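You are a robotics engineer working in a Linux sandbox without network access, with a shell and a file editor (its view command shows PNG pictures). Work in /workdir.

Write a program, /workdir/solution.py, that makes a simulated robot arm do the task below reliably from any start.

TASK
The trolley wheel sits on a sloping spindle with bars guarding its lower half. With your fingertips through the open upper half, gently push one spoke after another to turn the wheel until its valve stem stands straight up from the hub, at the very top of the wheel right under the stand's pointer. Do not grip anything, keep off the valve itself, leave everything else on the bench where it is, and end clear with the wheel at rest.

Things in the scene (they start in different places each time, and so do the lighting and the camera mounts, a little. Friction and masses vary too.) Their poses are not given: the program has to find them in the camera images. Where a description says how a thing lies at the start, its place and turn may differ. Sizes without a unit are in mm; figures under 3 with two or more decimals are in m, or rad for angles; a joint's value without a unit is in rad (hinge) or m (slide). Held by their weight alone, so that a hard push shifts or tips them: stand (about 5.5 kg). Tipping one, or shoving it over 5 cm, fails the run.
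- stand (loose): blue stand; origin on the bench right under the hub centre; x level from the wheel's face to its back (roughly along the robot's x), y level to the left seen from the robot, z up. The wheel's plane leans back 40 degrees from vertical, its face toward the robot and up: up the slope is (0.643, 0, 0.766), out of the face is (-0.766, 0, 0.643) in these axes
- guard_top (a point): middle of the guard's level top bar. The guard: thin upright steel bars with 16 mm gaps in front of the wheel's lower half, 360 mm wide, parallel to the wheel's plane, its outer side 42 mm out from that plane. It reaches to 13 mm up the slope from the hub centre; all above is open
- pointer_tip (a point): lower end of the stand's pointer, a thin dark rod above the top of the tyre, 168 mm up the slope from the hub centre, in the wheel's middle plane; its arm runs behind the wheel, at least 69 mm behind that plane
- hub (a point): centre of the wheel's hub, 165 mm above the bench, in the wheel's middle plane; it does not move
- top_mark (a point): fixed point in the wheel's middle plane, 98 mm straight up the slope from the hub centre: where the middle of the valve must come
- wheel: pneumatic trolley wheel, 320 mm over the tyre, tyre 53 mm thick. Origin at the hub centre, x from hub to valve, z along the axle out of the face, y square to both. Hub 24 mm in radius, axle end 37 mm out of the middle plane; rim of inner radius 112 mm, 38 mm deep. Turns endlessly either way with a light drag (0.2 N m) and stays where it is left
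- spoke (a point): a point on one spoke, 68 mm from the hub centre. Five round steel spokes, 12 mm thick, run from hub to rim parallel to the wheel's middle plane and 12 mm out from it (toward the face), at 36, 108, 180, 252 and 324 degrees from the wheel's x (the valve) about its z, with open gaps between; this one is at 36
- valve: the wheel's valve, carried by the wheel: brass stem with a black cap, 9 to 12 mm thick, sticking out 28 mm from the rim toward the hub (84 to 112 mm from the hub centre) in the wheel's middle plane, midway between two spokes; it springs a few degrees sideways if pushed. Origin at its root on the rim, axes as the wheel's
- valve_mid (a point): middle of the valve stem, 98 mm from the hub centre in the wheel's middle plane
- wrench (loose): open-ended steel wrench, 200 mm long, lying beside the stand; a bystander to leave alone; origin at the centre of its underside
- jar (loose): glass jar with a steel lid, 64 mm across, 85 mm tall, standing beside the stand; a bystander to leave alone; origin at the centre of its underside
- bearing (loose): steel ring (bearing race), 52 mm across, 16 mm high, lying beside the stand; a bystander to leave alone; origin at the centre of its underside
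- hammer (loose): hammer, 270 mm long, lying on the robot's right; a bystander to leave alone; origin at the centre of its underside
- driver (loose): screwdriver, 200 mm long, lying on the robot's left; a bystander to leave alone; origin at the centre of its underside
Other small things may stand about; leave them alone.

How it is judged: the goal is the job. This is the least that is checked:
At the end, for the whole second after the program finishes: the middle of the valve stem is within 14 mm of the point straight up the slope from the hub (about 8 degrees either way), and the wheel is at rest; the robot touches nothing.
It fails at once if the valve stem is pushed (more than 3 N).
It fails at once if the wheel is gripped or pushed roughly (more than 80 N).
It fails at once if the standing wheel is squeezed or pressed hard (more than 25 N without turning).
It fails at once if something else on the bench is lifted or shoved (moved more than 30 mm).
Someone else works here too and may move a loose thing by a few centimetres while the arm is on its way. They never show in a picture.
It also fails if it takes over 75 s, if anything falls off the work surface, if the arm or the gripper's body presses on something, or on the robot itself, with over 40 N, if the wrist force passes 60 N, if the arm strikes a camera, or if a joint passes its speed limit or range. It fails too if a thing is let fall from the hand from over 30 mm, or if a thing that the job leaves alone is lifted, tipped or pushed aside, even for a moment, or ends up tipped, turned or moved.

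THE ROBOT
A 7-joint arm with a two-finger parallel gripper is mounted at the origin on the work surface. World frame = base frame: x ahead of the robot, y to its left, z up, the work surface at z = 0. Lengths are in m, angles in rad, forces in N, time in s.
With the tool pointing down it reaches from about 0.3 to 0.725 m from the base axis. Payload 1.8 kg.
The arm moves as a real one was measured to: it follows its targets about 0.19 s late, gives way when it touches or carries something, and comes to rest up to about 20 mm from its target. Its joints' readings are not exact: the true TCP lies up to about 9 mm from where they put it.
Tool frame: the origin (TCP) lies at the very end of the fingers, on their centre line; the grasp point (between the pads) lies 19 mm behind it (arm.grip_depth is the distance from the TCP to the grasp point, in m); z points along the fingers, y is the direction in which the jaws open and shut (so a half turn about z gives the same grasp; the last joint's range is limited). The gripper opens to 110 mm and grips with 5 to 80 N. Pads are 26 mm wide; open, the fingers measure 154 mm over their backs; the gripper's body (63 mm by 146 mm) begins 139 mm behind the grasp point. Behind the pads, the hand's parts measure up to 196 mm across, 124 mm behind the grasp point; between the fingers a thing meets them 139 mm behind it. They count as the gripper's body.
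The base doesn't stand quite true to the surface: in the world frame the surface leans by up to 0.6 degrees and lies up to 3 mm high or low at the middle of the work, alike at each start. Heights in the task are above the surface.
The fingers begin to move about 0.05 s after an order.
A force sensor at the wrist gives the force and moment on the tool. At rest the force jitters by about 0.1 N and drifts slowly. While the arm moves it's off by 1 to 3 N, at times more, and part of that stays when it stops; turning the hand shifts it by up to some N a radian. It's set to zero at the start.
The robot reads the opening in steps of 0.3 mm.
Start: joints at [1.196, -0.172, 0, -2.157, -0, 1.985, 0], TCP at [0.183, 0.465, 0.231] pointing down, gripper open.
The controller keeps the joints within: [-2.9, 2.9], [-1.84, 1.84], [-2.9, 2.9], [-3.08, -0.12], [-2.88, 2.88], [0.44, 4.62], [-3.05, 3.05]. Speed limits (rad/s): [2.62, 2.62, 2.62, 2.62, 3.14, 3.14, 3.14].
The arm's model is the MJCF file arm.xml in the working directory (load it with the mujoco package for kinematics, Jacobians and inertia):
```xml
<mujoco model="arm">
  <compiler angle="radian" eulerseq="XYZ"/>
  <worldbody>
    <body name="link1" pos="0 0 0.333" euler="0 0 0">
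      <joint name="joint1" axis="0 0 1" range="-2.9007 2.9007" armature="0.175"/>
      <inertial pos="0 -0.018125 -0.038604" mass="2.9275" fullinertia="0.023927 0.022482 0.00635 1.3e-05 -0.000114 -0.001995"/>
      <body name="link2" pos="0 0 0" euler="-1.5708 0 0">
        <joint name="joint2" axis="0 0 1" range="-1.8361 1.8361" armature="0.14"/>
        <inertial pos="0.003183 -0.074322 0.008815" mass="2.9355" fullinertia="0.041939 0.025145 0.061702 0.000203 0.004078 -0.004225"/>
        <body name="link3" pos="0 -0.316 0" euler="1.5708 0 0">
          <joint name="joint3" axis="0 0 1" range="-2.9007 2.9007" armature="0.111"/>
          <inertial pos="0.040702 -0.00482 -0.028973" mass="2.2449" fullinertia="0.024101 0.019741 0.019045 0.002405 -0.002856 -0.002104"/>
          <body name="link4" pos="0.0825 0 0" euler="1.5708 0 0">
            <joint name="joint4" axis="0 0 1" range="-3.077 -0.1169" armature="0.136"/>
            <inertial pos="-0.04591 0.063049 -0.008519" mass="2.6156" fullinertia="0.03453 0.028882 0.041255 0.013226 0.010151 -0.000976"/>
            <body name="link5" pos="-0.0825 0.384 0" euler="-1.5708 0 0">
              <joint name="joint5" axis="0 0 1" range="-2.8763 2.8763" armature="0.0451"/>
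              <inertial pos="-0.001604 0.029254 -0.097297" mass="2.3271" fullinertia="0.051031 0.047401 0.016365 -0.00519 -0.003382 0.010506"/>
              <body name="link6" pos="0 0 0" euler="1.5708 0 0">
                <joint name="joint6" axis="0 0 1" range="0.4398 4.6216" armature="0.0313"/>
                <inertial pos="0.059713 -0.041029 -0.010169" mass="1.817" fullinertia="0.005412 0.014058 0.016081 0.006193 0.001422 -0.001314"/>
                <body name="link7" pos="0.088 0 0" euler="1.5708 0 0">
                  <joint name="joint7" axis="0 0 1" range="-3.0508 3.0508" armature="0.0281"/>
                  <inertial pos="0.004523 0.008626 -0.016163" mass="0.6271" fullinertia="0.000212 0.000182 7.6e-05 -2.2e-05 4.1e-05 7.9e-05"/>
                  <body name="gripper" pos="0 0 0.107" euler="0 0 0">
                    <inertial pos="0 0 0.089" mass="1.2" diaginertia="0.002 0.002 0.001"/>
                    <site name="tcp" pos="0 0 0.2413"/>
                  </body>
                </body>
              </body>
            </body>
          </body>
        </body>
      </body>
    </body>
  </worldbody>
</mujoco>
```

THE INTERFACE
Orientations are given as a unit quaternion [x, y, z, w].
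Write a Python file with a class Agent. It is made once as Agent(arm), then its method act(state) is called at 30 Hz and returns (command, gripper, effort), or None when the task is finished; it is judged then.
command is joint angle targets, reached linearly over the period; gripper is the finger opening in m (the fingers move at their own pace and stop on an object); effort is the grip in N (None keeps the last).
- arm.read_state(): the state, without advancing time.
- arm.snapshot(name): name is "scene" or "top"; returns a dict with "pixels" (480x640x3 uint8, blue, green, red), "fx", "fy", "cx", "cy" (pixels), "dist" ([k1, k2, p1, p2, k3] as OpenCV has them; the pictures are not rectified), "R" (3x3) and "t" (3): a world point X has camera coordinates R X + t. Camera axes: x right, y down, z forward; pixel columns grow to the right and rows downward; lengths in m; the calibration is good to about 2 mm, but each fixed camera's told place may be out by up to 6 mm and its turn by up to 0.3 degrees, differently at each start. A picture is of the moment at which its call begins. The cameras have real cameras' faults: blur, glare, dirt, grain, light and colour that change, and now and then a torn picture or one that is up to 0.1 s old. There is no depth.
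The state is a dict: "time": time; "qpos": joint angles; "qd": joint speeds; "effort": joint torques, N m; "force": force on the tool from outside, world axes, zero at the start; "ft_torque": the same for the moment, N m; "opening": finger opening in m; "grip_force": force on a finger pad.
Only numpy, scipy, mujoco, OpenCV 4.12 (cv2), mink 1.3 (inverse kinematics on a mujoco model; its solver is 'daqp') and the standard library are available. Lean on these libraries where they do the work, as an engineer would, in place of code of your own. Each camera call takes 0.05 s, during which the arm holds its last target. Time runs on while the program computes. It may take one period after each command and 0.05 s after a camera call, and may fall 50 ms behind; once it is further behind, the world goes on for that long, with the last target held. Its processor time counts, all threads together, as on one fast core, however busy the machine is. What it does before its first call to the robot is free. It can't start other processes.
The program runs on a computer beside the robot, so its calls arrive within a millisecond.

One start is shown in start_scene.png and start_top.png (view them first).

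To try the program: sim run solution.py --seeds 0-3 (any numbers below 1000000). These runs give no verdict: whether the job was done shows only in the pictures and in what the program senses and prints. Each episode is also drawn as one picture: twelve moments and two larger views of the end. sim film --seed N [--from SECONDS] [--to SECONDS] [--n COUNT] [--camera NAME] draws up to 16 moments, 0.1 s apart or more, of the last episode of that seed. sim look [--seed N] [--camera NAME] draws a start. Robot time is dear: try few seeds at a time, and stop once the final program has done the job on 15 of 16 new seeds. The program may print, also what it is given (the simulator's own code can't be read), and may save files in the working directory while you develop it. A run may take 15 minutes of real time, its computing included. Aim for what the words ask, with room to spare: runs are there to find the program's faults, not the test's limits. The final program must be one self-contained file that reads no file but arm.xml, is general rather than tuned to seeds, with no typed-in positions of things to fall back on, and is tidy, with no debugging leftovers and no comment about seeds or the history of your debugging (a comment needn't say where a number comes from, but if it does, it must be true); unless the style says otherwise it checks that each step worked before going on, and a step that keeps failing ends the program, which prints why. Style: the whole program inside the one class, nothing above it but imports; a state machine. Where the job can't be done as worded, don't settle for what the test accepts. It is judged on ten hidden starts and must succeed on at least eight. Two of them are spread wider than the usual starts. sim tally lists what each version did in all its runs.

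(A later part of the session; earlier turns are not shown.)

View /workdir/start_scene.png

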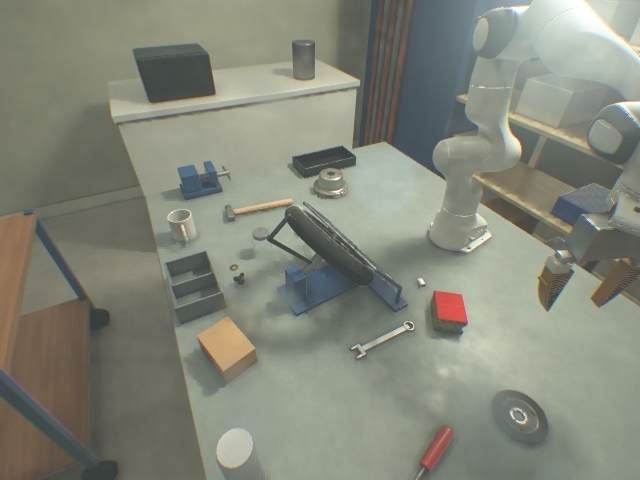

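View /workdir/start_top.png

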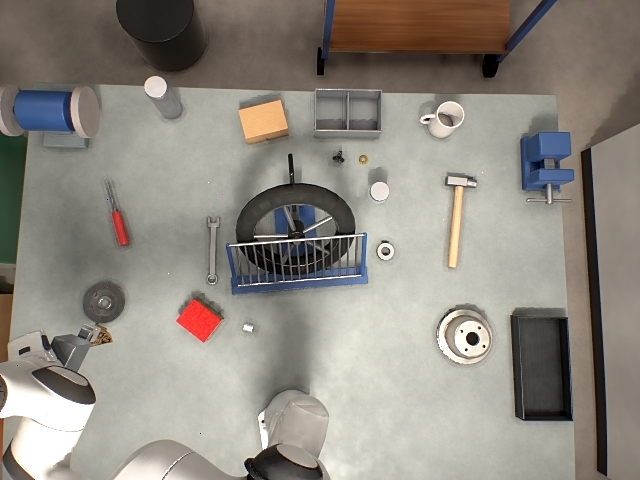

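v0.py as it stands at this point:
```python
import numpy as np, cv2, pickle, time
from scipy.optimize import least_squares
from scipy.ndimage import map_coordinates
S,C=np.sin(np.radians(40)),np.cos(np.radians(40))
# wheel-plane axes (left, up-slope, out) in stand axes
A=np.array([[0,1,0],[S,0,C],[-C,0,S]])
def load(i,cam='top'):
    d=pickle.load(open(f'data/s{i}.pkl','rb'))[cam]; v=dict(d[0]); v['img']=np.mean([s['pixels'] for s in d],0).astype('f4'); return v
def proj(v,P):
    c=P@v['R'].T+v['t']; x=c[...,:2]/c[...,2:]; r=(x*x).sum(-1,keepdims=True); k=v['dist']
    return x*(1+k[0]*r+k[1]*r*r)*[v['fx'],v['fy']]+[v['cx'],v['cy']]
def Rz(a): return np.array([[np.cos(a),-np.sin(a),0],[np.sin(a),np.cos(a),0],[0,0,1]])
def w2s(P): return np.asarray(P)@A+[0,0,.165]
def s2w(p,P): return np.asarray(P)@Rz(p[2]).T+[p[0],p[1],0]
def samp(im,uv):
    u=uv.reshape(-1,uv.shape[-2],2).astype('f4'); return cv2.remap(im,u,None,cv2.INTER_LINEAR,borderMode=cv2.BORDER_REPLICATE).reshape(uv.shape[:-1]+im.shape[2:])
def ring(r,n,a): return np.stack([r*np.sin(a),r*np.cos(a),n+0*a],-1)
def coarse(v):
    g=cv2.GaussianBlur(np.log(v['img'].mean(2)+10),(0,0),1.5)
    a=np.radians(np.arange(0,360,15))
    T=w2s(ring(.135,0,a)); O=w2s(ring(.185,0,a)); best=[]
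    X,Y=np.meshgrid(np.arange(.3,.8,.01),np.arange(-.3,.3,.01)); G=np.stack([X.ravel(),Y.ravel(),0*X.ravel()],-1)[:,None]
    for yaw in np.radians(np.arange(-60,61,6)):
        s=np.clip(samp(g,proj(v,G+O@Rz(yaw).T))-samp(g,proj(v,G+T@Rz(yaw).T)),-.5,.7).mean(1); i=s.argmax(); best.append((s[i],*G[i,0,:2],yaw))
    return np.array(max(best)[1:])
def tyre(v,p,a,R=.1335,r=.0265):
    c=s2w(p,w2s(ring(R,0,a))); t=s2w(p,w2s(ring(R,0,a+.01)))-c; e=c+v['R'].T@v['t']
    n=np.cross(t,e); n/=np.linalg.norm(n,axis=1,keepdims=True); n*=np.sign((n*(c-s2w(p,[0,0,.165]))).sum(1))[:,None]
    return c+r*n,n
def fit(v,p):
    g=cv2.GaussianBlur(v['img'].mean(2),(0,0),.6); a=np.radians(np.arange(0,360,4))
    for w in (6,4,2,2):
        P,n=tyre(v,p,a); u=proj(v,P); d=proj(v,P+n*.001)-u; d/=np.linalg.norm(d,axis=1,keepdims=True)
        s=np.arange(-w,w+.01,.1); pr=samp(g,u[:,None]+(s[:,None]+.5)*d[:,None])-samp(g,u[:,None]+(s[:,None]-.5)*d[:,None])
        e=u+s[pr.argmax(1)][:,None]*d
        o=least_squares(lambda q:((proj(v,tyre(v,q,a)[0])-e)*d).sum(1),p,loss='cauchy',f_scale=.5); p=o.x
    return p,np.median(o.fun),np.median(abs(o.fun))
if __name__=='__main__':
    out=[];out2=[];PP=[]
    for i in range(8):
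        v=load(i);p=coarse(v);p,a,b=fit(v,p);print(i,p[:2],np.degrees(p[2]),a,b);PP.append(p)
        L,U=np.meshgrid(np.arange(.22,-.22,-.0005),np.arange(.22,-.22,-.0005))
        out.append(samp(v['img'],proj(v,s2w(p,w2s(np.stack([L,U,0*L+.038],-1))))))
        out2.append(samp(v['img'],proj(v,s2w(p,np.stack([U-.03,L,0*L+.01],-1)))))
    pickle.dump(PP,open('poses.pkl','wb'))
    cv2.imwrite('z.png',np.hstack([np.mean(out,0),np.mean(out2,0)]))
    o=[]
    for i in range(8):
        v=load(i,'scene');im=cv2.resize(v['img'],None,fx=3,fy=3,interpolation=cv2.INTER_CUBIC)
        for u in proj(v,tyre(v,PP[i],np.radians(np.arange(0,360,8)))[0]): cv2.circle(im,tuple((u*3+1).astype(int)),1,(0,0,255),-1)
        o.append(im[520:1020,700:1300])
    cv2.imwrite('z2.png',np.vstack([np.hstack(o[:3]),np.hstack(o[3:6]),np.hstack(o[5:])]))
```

```bash
cd /workdir; cat > solution.py <<'E'
import cv2
import mink
import mujoco
import numpy as np
from scipy.optimize import least_squares
from scipy.spatial.transform import Rotation, Slerp


class Agent:
    """Turns the wheel, spoke by spoke, with the shut fingertips until its valve is at the top.

    survey -> look -> plan -> enter -> push -> withdraw -> retreat -> look ... -> confirm -> done

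    Each state starts a motion or takes pictures and returns the next state, which runs when
    the motion is over. The spokes give the wheel's turn up to a fifth of a circle; which gap
    holds the valve is settled when that gap comes out from behind the guard.

    A stand pose is (x, y, yaw). Wheel coordinates are (left, up the slope, out of the face)
    from the hub centre. Wheel angles run from the top, positive to the left.
    """

    DEG = np.pi / 180

    # Wheel and stand
    LEAN = 40 * DEG
    WHEEL_AXES = np.array([[0, 1, 0],
                           [np.sin(LEAN), 0, np.cos(LEAN)],
                           [-np.cos(LEAN), 0, np.sin(LEAN)]])
    HUB = np.array([0, 0, 0.165])
    TYRE_RING, TYRE_TUBE = 0.1335, 0.0265
    SPOKE_OUT, SPOKE_RADIUS, PITCH = 0.012, 0.006, 72 * DEG
    GUARD_UP, GUARD_OUT = 0.013, 0.038
    FOOT_OUTLINE = np.array([[0.15, -0.06], [0.15, 0.06], [-0.097, 0.06], [-0.097, 0.2],
                             [-0.15, 0.2], [-0.15, -0.2], [-0.097, -0.2], [-0.097, -0.06]])
    FOOT_HEIGHT = 0.008

    # The shut fingers form a wedge: (distance behind the tip, half thickness)
    WEDGE = np.array([[0, 0.003], [0.02, 0.013], [0.04, 0.021], [0.06, 0.0275],
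                      [0.085, 0.034], [0.12, 0.038]])
    WEDGE_HALF_WIDTH = 0.013

    # Strokes
    PUSH_RADIUS = 0.056                   # keeps the fingers between the hub and the valve's cap
    DEPTH_IN, DEPTH_OUT = 0.018, -0.05    # fingertip past the spokes' plane, along the fingers
    LOOK_POINT = np.array([0, 0.06, 0.135])
    GAP_FIRST, GAP_LAST = -56 * DEG, 25 * DEG    # a gap's travel with the fingers off the guard
    ENTRY_LEAD = 4 * DEG
    SWEEP_RATE = 36 * DEG
    ENTER_FORCE, PUSH_FORCE, FREE_FORCE, CONTACT_FORCE = 8.0, 14.0, 20.0, 1.5
    TOLERANCE = 3 * DEG

    # Seeing
    CAP_WINDOW = (33 * DEG, 100 * DEG)    # where neither pointer arm nor guard hides the cap
    CAP_CONTRAST = 0.3
    MIN_OUTLINE, MIN_SPOKES, MIN_FINGERS = 0.35, 0.1, 3.0
    MOVED = 0.005

    # Control
    PERIOD, LAG_STEPS = 1 / 30, 6
    TRIM_GAIN, TRIM_LIMIT = 2.5, 0.07
    MAX_FAULTS, MAX_STROKES, LAST_STROKE_TIME = 4, 9, 64.0

    def __init__(self, arm):
        self.arm = arm
        model = mujoco.MjModel.from_xml_path("arm.xml")
        self.joint_range = model.jnt_range + [0.03, -0.03]
        self.reference = mink.Configuration(model)
        self.measured = mink.Configuration(model)
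        self.tcp_task = mink.FrameTask("tcp", "site", position_cost=1.0, orientation_cost=0.5)
        self.roll_task = mink.PostureTask(model, cost=[0, 0, 0.01, 0, 0.01, 0, 0])
        self.roll_task.set_target(np.zeros(model.nq))
        self.limits = [mink.ConfigurationLimit(model, min_distance_from_limits=0.05)]

        self.state = self.survey
        self.sensed = None
        self.motion = None
        self.blocked = False
        self.history = []              # recent reference joint angles
        self.trim = np.zeros(model.nq)
        self.forces = []               # (force, TCP) samples of the present motion
        self.force_zero = np.zeros(3)

        self.stand = None              # pose as the top camera sees it
        self.hand = None               # tool orientation for this stand pose
        self.offsets = []              # TCP by the joints minus TCP by the cameras
        self.turn = None               # angle of one particular gap, followed through all strokes
        self.valve = None              # number of gaps from that one to the valve's
        self.direction = 1
        self.stroke = None
        self.contact_error = 0.0       # how much further a spoke goes than the wedge model says
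        self.strokes = 0
        self.faults = 0

    def act(self, state):
        self.sensed = state
        if not self.history:
            self.reference.update(state["qpos"])
            self.history = [np.array(state["qpos"])] * self.LAG_STEPS
        if self.motion is None:
            self.state = self.state()
            if self.state is None:
                return None
            self.sensed = self.arm.read_state()
        if self.motion is not None:
            self.follow_motion()
        return self.joint_command(), 0.0, 10.0

    # ---------------------------------------------------------------- states

    def survey(self):
        """Find the stand from the start pose and bring the hand in front of the wheel."""
        top = self.take_view("top", 8)
        stand = self.find_stand(top)
        turn = None if stand is None else self.find_turn(top, stand)
        if turn is None:
            return self.retry("the wheel cannot be seen", self.survey)
        self.turn = turn
        self.set_stand(stand)
        gaps = self.gaps()
        hidden = gaps[np.abs(gaps) > self.CAP_WINDOW[1]]
        likeliest = max(hidden, key=lambda gap: self.brass_contrast(top, gap))
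        self.direction = -1 if likeliest > 0 else 1
        self.move_to(self.wheel_target(self.LOOK_POINT), 3.0, arch=0.1)
        return self.look

    def look(self):
        """Measure stand, fingertip and wheel afresh, and check the stroke just made."""
        if self.blocked:
            return self.fail("the arm met something on its way")
        top, side = self.take_view("top", 6), self.take_view("scene", 4)
        stand = self.find_stand(top)
        turn = None if stand is None else self.find_turn(top, stand)
        if turn is None:
            return self.retry("the wheel cannot be seen", self.look)
        shift = self.stand_shift(stand)
        self.set_stand(stand)
        if shift > 2 * self.MOVED:
            print(f"the stand has moved by {1000 * shift:.0f} mm")
            return self.retreat

        offset = self.measure_offset(top, side)
        if offset is not None:
            self.offsets.append(offset)
        elif not self.offsets:
            return self.retry("the fingertips cannot be located", self.look)

        stroke, self.stroke = self.stroke, None
        expected = self.turn + (self.direction * stroke["advance"] if stroke else 0.0)
        surplus = self.wrap(turn - expected, self.PITCH)
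        self.turn = expected + surplus
        if abs(surplus) > 12 * self.DEG:
            self.valve = None
            self.identify_valve(top)
            return self.retry("the wheel did not turn as expected", self.plan)
        if stroke and stroke["advance"] > 0:
            self.contact_error += 0.7 * self.direction * surplus
        self.identify_valve(top)
        return self.plan

    def plan(self):
        """Choose the gap and the length of the next stroke, and hover over that gap."""
        remaining = np.inf
        if self.valve is not None:
            angle = self.gaps()[self.valve]
            if abs(angle) < self.TOLERANCE:
                return self.confirm
            self.direction, remaining = (-1 if angle > 0 else 1), abs(angle)
        if self.strokes >= self.MAX_STROKES or self.sensed["time"] > self.LAST_STROKE_TIME:
            return self.fail("the valve was not found" if self.valve is None else
                             f"the valve is still {remaining / self.DEG:.0f} degrees off the top")

        # Within a stroke, angles count in the direction of turning.
        gaps = self.direction * self.gaps()
        gap = gaps[gaps >= self.GAP_FIRST].min()
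        goal = min(gap + remaining, self.GAP_LAST)
        fingers = np.linspace(-70, 70, 141) * self.DEG
        end = np.interp(goal - self.contact_error, self.pushed_gap(fingers), fingers)
        self.stroke = {"gap": gap, "start": gap + self.ENTRY_LEAD, "end": end, "advance": 0.0}
        self.move_to(self.stroke_target(self.stroke["start"], self.DEPTH_OUT), 1.0)
        return self.enter

    def enter(self):
        """Slide the fingertips into the gap, if the stand is still where it was."""
        if self.blocked:
            return self.retry("the hand met something in front of the wheel", self.retreat)
        stand = self.fit_stand(self.take_view("top", 3), self.stand)
        if stand is None or self.stand_shift(stand) > self.MOVED:
            return self.retry("the stand is not where it was", self.retreat)
        self.strokes += 1
        self.force_zero = np.array(self.arm.read_state()["force"])
        self.move_to(self.stroke_target(self.stroke["start"], self.DEPTH_IN), 1.3,
                     force_limit=self.ENTER_FORCE)
        return self.push

    def push(self):
        """Sweep round the hub, driving the spoke ahead."""
        if self.blocked:
            self.back_out(self.stroke["start"])
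            return self.retry("the fingers met something in the gap", self.retreat)
        start, end = self.stroke["start"], self.stroke["end"]
        self.move(lambda u: self.stroke_target(start + u * (end - start), self.DEPTH_IN),
                  0.6 + abs(end - start) / self.SWEEP_RATE, force_limit=self.PUSH_FORCE,
                  tolerance=0.001)
        return self.withdraw

    def withdraw(self):
        """Work out how far the spoke was driven, and leave the gap."""
        reached = self.finger_angle(self.tcp_pose(self.measured)[0])
        advance = self.pushed_gap(reached) + self.contact_error - self.stroke["gap"]
        force = np.percentile(np.linalg.norm(self.forces, axis=1), 65)
        blocked = self.blocked
        self.back_out(reached)
        # A whole pitch looks the same as no turn at all, so the spoke must have been felt.
        if advance > 0.75 * self.PITCH and force < self.CONTACT_FORCE:
            return self.retry("the fingers did not feel the spoke", self.retreat)
        self.stroke["advance"] = max(advance, 0.0)
        if blocked:
            return self.retry("the wheel resisted the push", self.retreat)
        return self.retreat

    def retreat(self):
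        """Go back to where the top camera sees the whole open half."""
        self.move_to(self.wheel_target(self.LOOK_POINT), 0.9, tolerance=0.003)
        return self.look

    def confirm(self):
        """With the hand clear, check that the wheel has stayed where the last look found it."""
        top = self.take_view("top", 8)
        stand = self.fit_stand(top, self.stand)
        turn = None if stand is None else self.find_turn(top, stand)
        if turn is None or abs(self.wrap(turn - self.turn, self.PITCH)) > 2 * self.DEG:
            return self.retry("the wheel is not at rest", self.look)
        print(f"done: valve {self.gaps()[self.valve] / self.DEG:+.1f} degrees from the top "
              f"after {self.strokes} strokes")
        return None

    def retry(self, reason, state):
        self.faults += 1
        if self.faults > self.MAX_FAULTS:
            # A withdrawal already under way is finished before the program ends.
            return lambda: self.fail(reason)
        print(f"trying again: {reason}")
        return state

    @staticmethod
    def fail(reason):
        print(f"giving up: {reason}")
        return None

    # ---------------------------------------------------------------- geometry

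    @staticmethod
    def wrap(angle, period=2 * np.pi):
        return (angle + period / 2) % period - period / 2

    @staticmethod
    def unit(vectors):
        return vectors / np.linalg.norm(vectors, axis=-1, keepdims=True)

    @staticmethod
    def yaw_matrix(yaw):
        c, s = np.cos(yaw), np.sin(yaw)
        return np.array([[c, -s, 0], [s, c, 0], [0, 0, 1]])

    @staticmethod
    def polar(radius, angle, out=0.0, across=0.0):
        """Wheel coordinates of points at a radius and angle, set off square to that radius."""
        s, c = np.sin(angle), np.cos(angle)
        return np.stack(np.broadcast_arrays(radius * s + across * c, radius * c - across * s, out), -1)

    def stand_to_world(self, stand, points):
        return points @ self.yaw_matrix(stand[2]).T + [stand[0], stand[1], 0]

    def wheel_to_world(self, stand, points):
        return self.stand_to_world(stand, points @ self.WHEEL_AXES + self.HUB)

    def world_to_wheel(self, stand, points):
        local = (points - [stand[0], stand[1], 0]) @ self.yaw_matrix(stand[2])
        return (local - self.HUB) @ self.WHEEL_AXES.T

    def gaps(self):
        return self.wrap(self.turn + self.PITCH * np.arange(5))

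    def stand_shift(self, stand):
        """How far the wheel's working area lies from where it was last seen."""
        change = stand - self.stand
        return np.hypot(*change[:2]) + self.PUSH_RADIUS * abs(change[2])

    def set_stand(self, stand):
        """Aim the fingers steeper than the axle, to lean them off the guard and unfold the arm."""
        self.stand = stand
        tilt = np.interp(np.hypot(*stand[:2]), [0.40, 0.50], [24, 32]) * self.DEG
        along, jaws = np.array([np.sin(tilt), 0, -np.cos(tilt)]), np.array([0, -1, 0])
        self.hand = self.yaw_matrix(stand[2]) @ np.column_stack([np.cross(jaws, along), jaws, along])

    def offset(self):
        return np.median(self.offsets[-3:], axis=0) if self.offsets else np.zeros(3)

    def wheel_target(self, point):
        return self.wheel_to_world(self.stand, point) + self.offset()

    def stroke_target(self, angle, depth):
        crossing = self.polar(self.PUSH_RADIUS, self.direction * angle, self.SPOKE_OUT)
        return self.wheel_target(crossing) + depth * self.hand[:, 2]

    def finger_angle(self, tcp):
        crossing = tcp - self.offset() - self.DEPTH_IN * self.hand[:, 2]
        left, up, _ = self.world_to_wheel(self.stand, crossing)
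        return self.direction * np.arctan2(left, up)

    def pushed_gap(self, finger):
        """Angle of the gap whose leading spoke rests against the fingers at the given angle."""
        half_thickness = np.interp(self.DEPTH_IN, *self.WEDGE.T)
        left = self.PUSH_RADIUS * np.sin(finger) + half_thickness
        spokes = []
        for edge in (-self.WEDGE_HALF_WIDTH, self.WEDGE_HALF_WIDTH):
            up = self.PUSH_RADIUS * np.cos(finger) + edge
            spokes.append(np.arctan2(left, up) + np.arcsin(self.SPOKE_RADIUS / np.hypot(left, up)))
        return np.maximum(*spokes) - self.PITCH / 2

    # ---------------------------------------------------------------- motion

    @staticmethod
    def tcp_pose(configuration):
        pose = configuration.get_transform_frame_to_world("tcp", "site")
        return pose.translation(), pose.rotation().as_matrix()

    def move(self, path, duration, force_limit=FREE_FORCE, tolerance=0.002):
        """Start following path(0..1), turning the tool to self.hand on the way."""
        turning = Slerp([0, 1], Rotation.from_matrix([self.tcp_pose(self.reference)[1], self.hand]))
        self.motion = {"path": path, "turning": turning, "duration": duration, "elapsed": 0.0,
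                       "force_limit": force_limit, "tolerance": tolerance}
        self.blocked = False
        self.forces = []

    def move_to(self, goal, duration, arch=0.0, **limits):
        start = self.tcp_pose(self.reference)[0]
        self.move(lambda u: start + u * (goal - start) + [0, 0, arch * np.sin(np.pi * u)],
                  duration, **limits)

    def back_out(self, angle):
        """Draw the fingers out along their own line; their taper takes them off the spoke."""
        self.move_to(self.stroke_target(angle - 2 * self.DEG, self.DEPTH_OUT), 0.9,
                     force_limit=np.inf, tolerance=0.01)

    def follow_motion(self):
        """Advance the reference one period; end the motion once settled, or on too much force."""
        motion = self.motion
        self.measured.update(self.sensed["qpos"])
        self.forces.append(self.sensed["force"] - self.force_zero)
        if np.linalg.norm(np.mean(self.forces[-2:], axis=0)) > motion["force_limit"]:
            self.reference.update(self.sensed["qpos"])
            self.history = [np.array(self.sensed["qpos"])] * self.LAG_STEPS
            self.trim[:] = 0
            self.blocked, self.motion = True, None
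            return

        motion["elapsed"] += self.PERIOD
        u = min(motion["elapsed"] / motion["duration"], 1.0)
        u = u * u * (3 - 2 * u)
        target = motion["path"](u)
        self.tcp_task.set_target(mink.SE3.from_rotation_and_translation(
            mink.SO3.from_matrix(motion["turning"](u).as_matrix()), target))
        for _ in range(2):
            step = mink.solve_ik(self.reference, [self.tcp_task, self.roll_task], 1.0, "daqp",
                                 damping=1e-3, limits=self.limits)
            self.reference.integrate_inplace(step, 1.0)

        # Joint friction leaves the arm short of its targets; an integrator trims that out.
        lagged_error = self.history[0] - self.sensed["qpos"]
        self.trim = np.clip(self.trim + self.TRIM_GAIN * self.PERIOD * lagged_error,
                            -self.TRIM_LIMIT, self.TRIM_LIMIT)

        overtime = motion["elapsed"] - motion["duration"]
        error = np.linalg.norm(self.tcp_pose(self.measured)[0] - target)
        if overtime > 0.7 or (overtime > 0.2 and error < motion["tolerance"]):
            self.motion = None

    def joint_command(self):
        self.history = self.history[1:] + [self.reference.q.copy()]
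        return np.clip(self.reference.q + self.trim, *self.joint_range.T)

    # ---------------------------------------------------------------- pictures

    def take_view(self, camera, count):
        """Merge several pictures, leaving out each pixel's extremes (grain, torn frames)."""
        shots = [self.arm.snapshot(camera) for _ in range(count)]
        frames = np.array([shot["pixels"] for shot in shots])
        total = frames.sum(0, dtype=np.float32) - frames.max(0) - frames.min(0)
        colour = total / (count - 2)
        colour *= 128 / np.median(colour[120:360:4, 160:480:4], axis=(0, 1))
        view = dict(shots[0], colour=colour, eye=-shots[0]["R"].T @ shots[0]["t"])
        view["grey"] = cv2.GaussianBlur(cv2.transform(colour, np.full((1, 3), 1 / 3)), (0, 0), 0.6)
        view["blue"] = cv2.GaussianBlur(colour[..., 0] - colour[..., 2], (0, 0), 0.6)
        return view

    @staticmethod
    def project(view, points):
        camera = points @ view["R"].T + view["t"]
        plane = camera[..., :2] / camera[..., 2:]
        r2 = np.sum(plane ** 2, axis=-1, keepdims=True)
        k1, k2, _, _, k3 = view["dist"]
        plane = plane * (1 + r2 * (k1 + r2 * (k2 + r2 * k3)))
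        return plane * [view["fx"], view["fy"]] + [view["cx"], view["cy"]]

    @staticmethod
    def sample(image, pixels):
        grid = pixels.reshape(-1, pixels.shape[-2], 2).astype(np.float32)
        values = cv2.remap(image, grid, None, cv2.INTER_LINEAR, borderMode=cv2.BORDER_REPLICATE)
        return values.reshape(pixels.shape[:-1] + image.shape[2:])

    def sample_wheel(self, view, image, stand, points):
        return self.sample(image, self.project(view, self.wheel_to_world(stand, points)))

    def edge_rise(self, image, pixels, normals):
        return self.sample(image, pixels + normals) - self.sample(image, pixels - normals)

    def match_outline(self, outlines, reach, step):
        """Pixel shift that lays (image, pixels, normals) outlines on rising edges, and its score."""
        span = np.arange(-reach, reach + step / 2, step)
        shifts = np.stack(np.meshgrid(span, span), -1).reshape(-1, 1, 2)
        rise = np.hstack([self.edge_rise(image, pixels + shifts, normals)
                          for image, pixels, normals in outlines])
        scores = np.mean(np.sign(rise) * np.sqrt(np.abs(rise)), axis=1)
        return shifts[scores.argmax(), 0], scores.max()

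    def find_stand(self, view):
        """Search the arm's reach for the tyre, a dark ring on a lighter bench, then fit the pose."""
        shade = cv2.GaussianBlur(np.log(view["grey"] + 10), (0, 0), 1.4)
        angles = np.arange(0, 360, 15) * self.DEG
        places = np.stack(np.meshgrid(np.arange(0.3, 0.8, 0.0125), np.arange(-0.35, 0.35, 0.0125), 0.0),
                          -1).reshape(-1, 1, 3)
        best_score, best = -np.inf, None
        for yaw in np.arange(-60, 61, 8) * self.DEG:
            tyre, bench = (self.sample(shade, self.project(
                view, places + self.wheel_to_world([0, 0, yaw], self.polar(radius, angles))))
                for radius in (self.TYRE_RING, self.TYRE_RING + 2 * self.TYRE_TUBE))
            scores = np.clip(bench - tyre, -0.5, 0.7).mean(1)
            if scores.max() > best_score:
                best_score, best = scores.max(), np.append(places[scores.argmax(), 0, :2], yaw)
        return self.fit_stand(view, best)

    def stand_outlines(self, view, stand):
        """The tyre's and the blue foot's outlines as (image, points, outward normals), stand axes."""
        eye = self.world_to_wheel(stand, view["eye"])
        angles = np.arange(0, 360, 3) * self.DEG
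        ring = self.polar(self.TYRE_RING, angles)
        normals = self.unit(np.cross(self.polar(0.0, angles, across=1.0), ring - eye))
        normals *= np.sign(np.sum(normals * ring, axis=1, keepdims=True))
        tyre = (ring + self.TYRE_TUBE * normals) @ self.WHEEL_AXES + self.HUB

        eye = eye @ self.WHEEL_AXES + self.HUB
        foot, foot_normals = [], []
        for a, b in zip(self.FOOT_OUTLINE, np.roll(self.FOOT_OUTLINE, -1, axis=0)):
            normal = self.unit(np.array([b[1] - a[1], a[0] - b[0], 0]))
            height = 0.0 if normal[:2] @ (eye[:2] - a) > 0 else self.FOOT_HEIGHT
            for point in np.linspace(a, b, int(np.linalg.norm(b - a) / 0.01))[1:-1]:
                foot.append([*point, height])
                foot_normals.append(normal)
        return [(view["grey"], tyre, normals @ self.WHEEL_AXES),
                (-view["blue"], np.array(foot), np.array(foot_normals))]

    def project_outline(self, view, stand, points, normals):
        pixels = self.project(view, self.stand_to_world(stand, points))
        ahead = self.project(view, self.stand_to_world(stand, points + 0.001 * normals))
        return pixels, self.unit(ahead - pixels)

    def fit_stand(self, view, stand):
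        """Fit the stand's outlines to the edges in one camera's view; None if they do not match."""
        shift, _ = self.match_outline([(image, *self.project_outline(view, stand, points, normals))
                                       for image, points, normals in self.stand_outlines(view, stand)], 8, 1)
        for reach in (5, 3, 2):
            steps = np.arange(-reach, reach + 0.01, 0.1)
            matches = []
            for image, points, normals in self.stand_outlines(view, stand):
                pixels, normals = self.project_outline(view, stand, points, normals)
                line = (pixels + shift)[:, None] + steps[:, None] * normals[:, None]
                rise = self.edge_rise(image, line, 0.75 * normals[:, None])
                peak = rise.argmax(1)
                found = (rise.max(1) > 6) & (peak > 0) & (peak < len(steps) - 1)
                matches.append((points[found], line[np.arange(len(peak)), peak][found], normals[found]))
            points, edges, normals = map(np.vstack, zip(*matches))
            if len(points) < 30:
                return None
            fit = least_squares(
                lambda pose: np.sum((self.project(view, self.stand_to_world(pose, points)) - edges) * normals, 1),
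                stand, loss="cauchy", f_scale=0.6, x_scale=[0.01, 0.01, 0.05])
            stand, shift = fit.x, 0.0
        total = sum(len(points) for _, points, _ in self.stand_outlines(view, stand))
        return stand if np.sum(np.abs(fit.fun) < 1) > self.MIN_OUTLINE * total else None

    def find_fingertip(self, view, tcp, hand):
        """Pixel of the TCP, from the outline of the orange wedge; None if it is not seen."""
        corners = np.array([[x * self.WEDGE_HALF_WIDTH, y * half, -back]
                            for back, half in self.WEDGE for x in (-1, 1) for y in (-1, 1)])
        projected = self.project(view, corners @ hand.T + tcp)
        hull = cv2.convexHull(projected.astype(np.float32), returnPoints=False).ravel()
        pixels, normals = [], []
        for i, j in zip(hull, np.roll(hull, -1)):
            if corners[i, 2] == corners[j, 2] == corners[:, 2].min():
                continue
            side = projected[j] - projected[i]
            for u in np.arange(0.25, np.linalg.norm(side), 0.5):
                pixels.append(projected[i] + u * self.unit(side))
                normals.append(self.unit(np.array([side[1], -side[0]])))
        pixels, normals = np.array(pixels), np.array(normals)
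        rough, _ = self.match_outline([(view["blue"], pixels, normals)], 12, 1)
        fine, score = self.match_outline([(view["blue"], pixels + rough, normals)], 1.5, 0.1)
        return self.project(view, tcp) + rough + fine if score > self.MIN_FINGERS else None

    def measure_offset(self, top, side):
        """Triangulate the fingertip against each camera's own fit of the stand.

        The cameras' mounting errors cancel, leaving what must be added to a point on the wheel
        for the joints to put the fingertip there.
        """
        self.measured.update(self.arm.read_state()["qpos"])
        tcp, hand = self.tcp_pose(self.measured)
        sightings = [(view, stand, self.find_fingertip(view, tcp, hand))
                     for view, stand in ((top, self.stand), (side, self.fit_stand(side, self.stand)))]
        if any(stand is None or pixel is None for _, stand, pixel in sightings):
            return None
        fit = least_squares(
            lambda point: np.concatenate([self.project(view, self.wheel_to_world(stand, point)) - pixel
                                          for view, stand, pixel in sightings]),
            self.world_to_wheel(self.stand, tcp))
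        offset = tcp - self.wheel_to_world(self.stand, fit.x)
        return offset if np.linalg.norm(fit.fun) < 2 and np.linalg.norm(offset) < 0.03 else None

    def find_turn(self, view, stand):
        """Angle of a gap, modulo the pitch, from the spokes above the guard; None if unclear."""
        angles = np.arange(-108, 108, 0.5) * self.DEG
        radii = np.linspace(0.036, 0.088, 20)
        eye = self.world_to_wheel(stand, view["eye"])
        # Seen aslant, a round spoke covers a wider band of its plane.
        slant = self.polar(0.0, angles, across=1.0) @ eye / eye[2]
        half = self.SPOKE_RADIUS * np.hypot(1, slant)
        across = np.array([-1.75, -1.35, -0.7, -0.35, 0, 0.35, 0.7, 1.35, 1.75]) * half[:, None]
        points = self.polar(radii[:, None], angles[:, None, None], self.SPOKE_OUT, across[:, None])
        colour = np.log(self.sample_wheel(view, view["colour"], stand, points) + 20)
        colour = colour.reshape(len(angles), 4, 5, 9, 3).mean(2)
        inside = colour[:, :, 2:7].mean(2)
        left, right = (np.linalg.norm(inside - colour[:, :, flank].mean(2), axis=-1)
                       for flank in (slice(0, 2), slice(7, 9)))
        contrast = np.sqrt(left * right)
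        guard_edge = self.GUARD_UP - (self.GUARD_OUT - self.SPOKE_OUT) * eye[1] / eye[2]
        visible = points[..., 1].reshape(len(angles), 4, -1).min(2) > guard_edge
        scores = ((contrast * visible).reshape(3, -1, 4).sum((0, 2))
                  / visible.reshape(3, -1, 4).sum((0, 2)))

        # The centre of the peak is steadier than its top.
        spokes = angles[:len(scores)]
        apart = self.wrap(spokes - spokes[scores.argmax()], self.PITCH)
        near = np.abs(apart) < 10 * self.DEG
        if scores.max() < max(self.MIN_SPOKES, 1.2 * scores[np.abs(apart) > 15 * self.DEG].max()):
            return None
        weights = np.maximum(scores - 0.7 * scores.max(), 0) * near
        spoke = spokes[scores.argmax()] + np.average(apart, weights=weights)
        return self.wrap(spoke + self.PITCH / 2, self.PITCH)

    def valve_strips(self, view, image, gap, radii):
        """Mean values where a valve in this gap would be, and to either side, for a few angles."""
        angles = gap + np.linspace(-3, 3, 5)[:, None, None] * self.DEG
        across = np.array([-15, -13, -11, -2, 0, 2, 11, 13, 15]) * 0.001
        values = self.sample_wheel(view, image, self.stand, self.polar(radii[:, None], angles, 0.0, across))
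        return values.reshape(len(angles), len(radii), 3, 3).mean((1, 3)).T

    def cap_contrast(self, view, gap):
        left, cap, right = self.valve_strips(view, view["colour"].max(2), gap, np.linspace(0.084, 0.09, 4))
        return np.max(1 - cap / np.minimum(left, right))

    def brass_contrast(self, view, gap):
        left, stem, right = self.valve_strips(view, view["blue"], gap, np.linspace(0.1, 0.11, 4))
        return np.max((left + right) / 2 - stem)

    def identify_valve(self, view):
        """Look for the valve's black cap in the gaps that stand in the open."""
        contrasts = {index: self.cap_contrast(view, gap) for index, gap in enumerate(self.gaps())
                     if self.CAP_WINDOW[0] < abs(gap) < self.CAP_WINDOW[1]}
        best = max(contrasts, key=contrasts.get, default=None)
        if best is not None and contrasts[best] > self.CAP_CONTRAST:
            self.valve = best
        elif self.valve in contrasts:
            self.valve = None
E
cat > off.py <<'E'
import pickle,glob,time,numpy as np,cv2,sys
from solution import Agent
np.set_printoptions(precision=2,suppress=True,linewidth=170)
class Arm:
    def __init__(s,d): s.d=d;s.i=0
    def snapshot(s,c): s.i+=1; return s.d[c][s.i%len(s.d[c])]
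    def read_state(s): return s.d['st']
def draw(a,v,st,turn,tip=None,k=3,c=None):
    c=a.project(v,a.wheel_to_world(st,np.array([0,0,.03]))); o=(c-[75,75]).astype(int)
    im=cv2.resize(v['colour'][o[1]:o[1]+150,o[0]:o[0]+150],None,fx=k,fy=k,interpolation=cv2.INTER_CUBIC).clip(0,255).astype('u1')
    def dots(U,col):
        for u in U.reshape(-1,2): cv2.circle(im,tuple(np.round(((u-o+.5)*k-.5)*4).astype(int)),3,col,-1,8,2)
    for _,P,n in a.stand_outlines(v,st): dots(a.project(v,a.stand_to_world(st,P[::2])),(0,0,255))
    if turn is not None: dots(a.project(v,a.wheel_to_world(st,a.polar(np.array([.04,.06,.08,.1])[:,None],turn+a.PITCH*(np.arange(5)+.5),.012))),(0,255,0))
    if tip is not None: dots(tip,(255,0,255))
    return im
def grid(L,n):
    L=L+[0*L[0]]*(-len(L)%n); return np.vstack([np.hstack(L[i:i+n]) for i in range(0,len(L),n)])
if __name__=='__main__':
  o=[];o2=[]
  for i in range(8):
    d=pickle.load(open(f'data/s{i}.pkl','rb'));a=Agent(Arm(d));t=time.process_time()
    v=a.take_view('top',6);t1=time.process_time();st=a.find_stand(v);t2=time.process_time();tu=a.find_turn(v,st);a.set_stand(st);a.turn=tu;t3=time.process_time()
    s=a.take_view('scene',3);s2=a.fit_stand(s,st)
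    print(i,st*[1e3,1e3,57.3],None if s2 is None else (s2-st)*[1e3,1e3,57.3],np.array([t1-t,t2-t1,t3-t2]))
    print('   ',a.gaps()*57.3,np.array([a.cap_contrast(v,g) for g in a.gaps()]),np.array([a.brass_contrast(v,g) for g in a.gaps()]))
    o+=[draw(a,v,st,tu),draw(a,s,st if s2 is None else s2,None)]
  cv2.imwrite('z.png',grid(o,4))
  for f in sorted(glob.glob('data/dry*')):
    for k,d in enumerate(pickle.load(open(f,'rb'))['shots'][1:]):
        a=Agent(Arm(d));v=a.take_view('top',3);s=a.take_view('scene',3);st=a.find_stand(v);a.set_stand(st);tu=a.find_turn(v,st)
        of=a.measure_offset(v,s);print(f,st*[1e3,1e3,57.3],tu and round(tu*57.3,1),None if of is None else of*1e3)
        if k in(0,4): o2+=[draw(a,v,st,tu,a.find_fingertip(v,*a.tcp_pose(a.measured))),draw(a,s,a.fit_stand(s,st),None,a.find_fingertip(s,*a.tcp_pose(a.measured)))]
  cv2.imwrite('z2.png',grid(o2,4))
E
python off.py
```

View /workdir/z.png

View /workdir/z2.png

```text
0 [594.31 -83.43 -28.02] [-11.85  -3.87   0.3 ] [0.04 0.27 0.03]
    [ -11.2    60.81  132.81 -155.21  -83.2 ] [-0.1  -0.12  0.    0.56  0.04] [-0.74  0.02  1.04  3.38  0.29]
1 [567.3   41.86  27.35] [  7.92 -15.88   2.82] [0.03 0.28 0.02]
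    [  20.57   92.57  164.58 -123.44  -51.44] [ 0.12  0.12 -0.05  0.   -0.05] [ 0.33  0.45 14.76  0.87  0.3 ]
2 [579.43 -80.24 -18.79] [-7.08 12.15  1.34] [0.05 0.27 0.02]
    [ -28.22   43.78  115.79 -172.23 -100.23] [-0.38 -0.07 -0.15  0.48  0.04] [ 0.03  3.61  1.95 16.36  4.26]
3 [553.59  18.53   8.2 ] [-0.29  2.86  0.65] [0.08 0.26 0.02]
    [   3.99   75.99  148.   -140.02  -68.02] [ 0.32  0.01  0.57  0.27 -0.17] [ 2.7   0.46  9.69 -0.05  0.63]
4 [585.18 -30.76 -35.38] [-4.11 -7.72  0.28] [0.1  0.27 0.02]
    [ -28.48   43.53  115.53 -172.49 -100.48] [-0.01 -0.01  0.18  0.61  0.06] [-0.35 -0.17  0.96  6.95  3.79]
5 [514.46  16.41   0.82] [ 2.03 -8.31  0.21] [0.11 0.28 0.02]
    [   2.55   74.55  146.56 -141.46  -69.46] [ 0.45 -0.   -0.18  0.01 -0.04] [3.25 1.65 5.02 1.19 0.39]
6 [445.4  -96.27  -1.17] [ 5.84 -5.37  0.13] [0.09 0.25 0.02]
    [   2.29   74.29  146.3  -141.72  -69.72] [ 0.7   0.03 -0.27 -0.04 -0.1 ] [ 2.7   0.99  1.33  6.09 -0.92]
7 [559.13 160.4    3.6 ] [-9.32  2.4   0.39] [0.1  0.25 0.02]
    [  19.76   91.77  163.77 -124.25  -52.24] [0.06 0.   0.87 0.03 0.03] [2.95 3.74 3.43 1.29 4.09]
data/dry244553.pkl [514.44  16.42   0.81] 1.7 [ 2.67 -2.54  5.09]
data/dry244553.pkl [514.39  16.43   0.81] 1.7 [ 3.05 -1.95  5.75]
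data/dry244553.pkl [514.48  16.57   0.88] 1.5 [ 3.32 -2.75  5.32]
Traceback (most recent call last):
  File "/workdir/off.py", line 31, in <module>
    a=Agent(Arm(d));v=a.take_view('top',3);s=a.take_view('scene',3);st=a.find_stand(v);a.set_stand(st);tu=a.find_turn(v,st)
                                                                                       ~~~~~~~~~~~^^^^
  File "/workdir/solution.py", line 292, in set_stand
    tilt = np.interp(np.hypot(*stand[:2]), [0.40, 0.50], [24, 32]) * self.DEG
                               ~~~~~^^^^
TypeError: 'NoneType' object is not subscriptable
```

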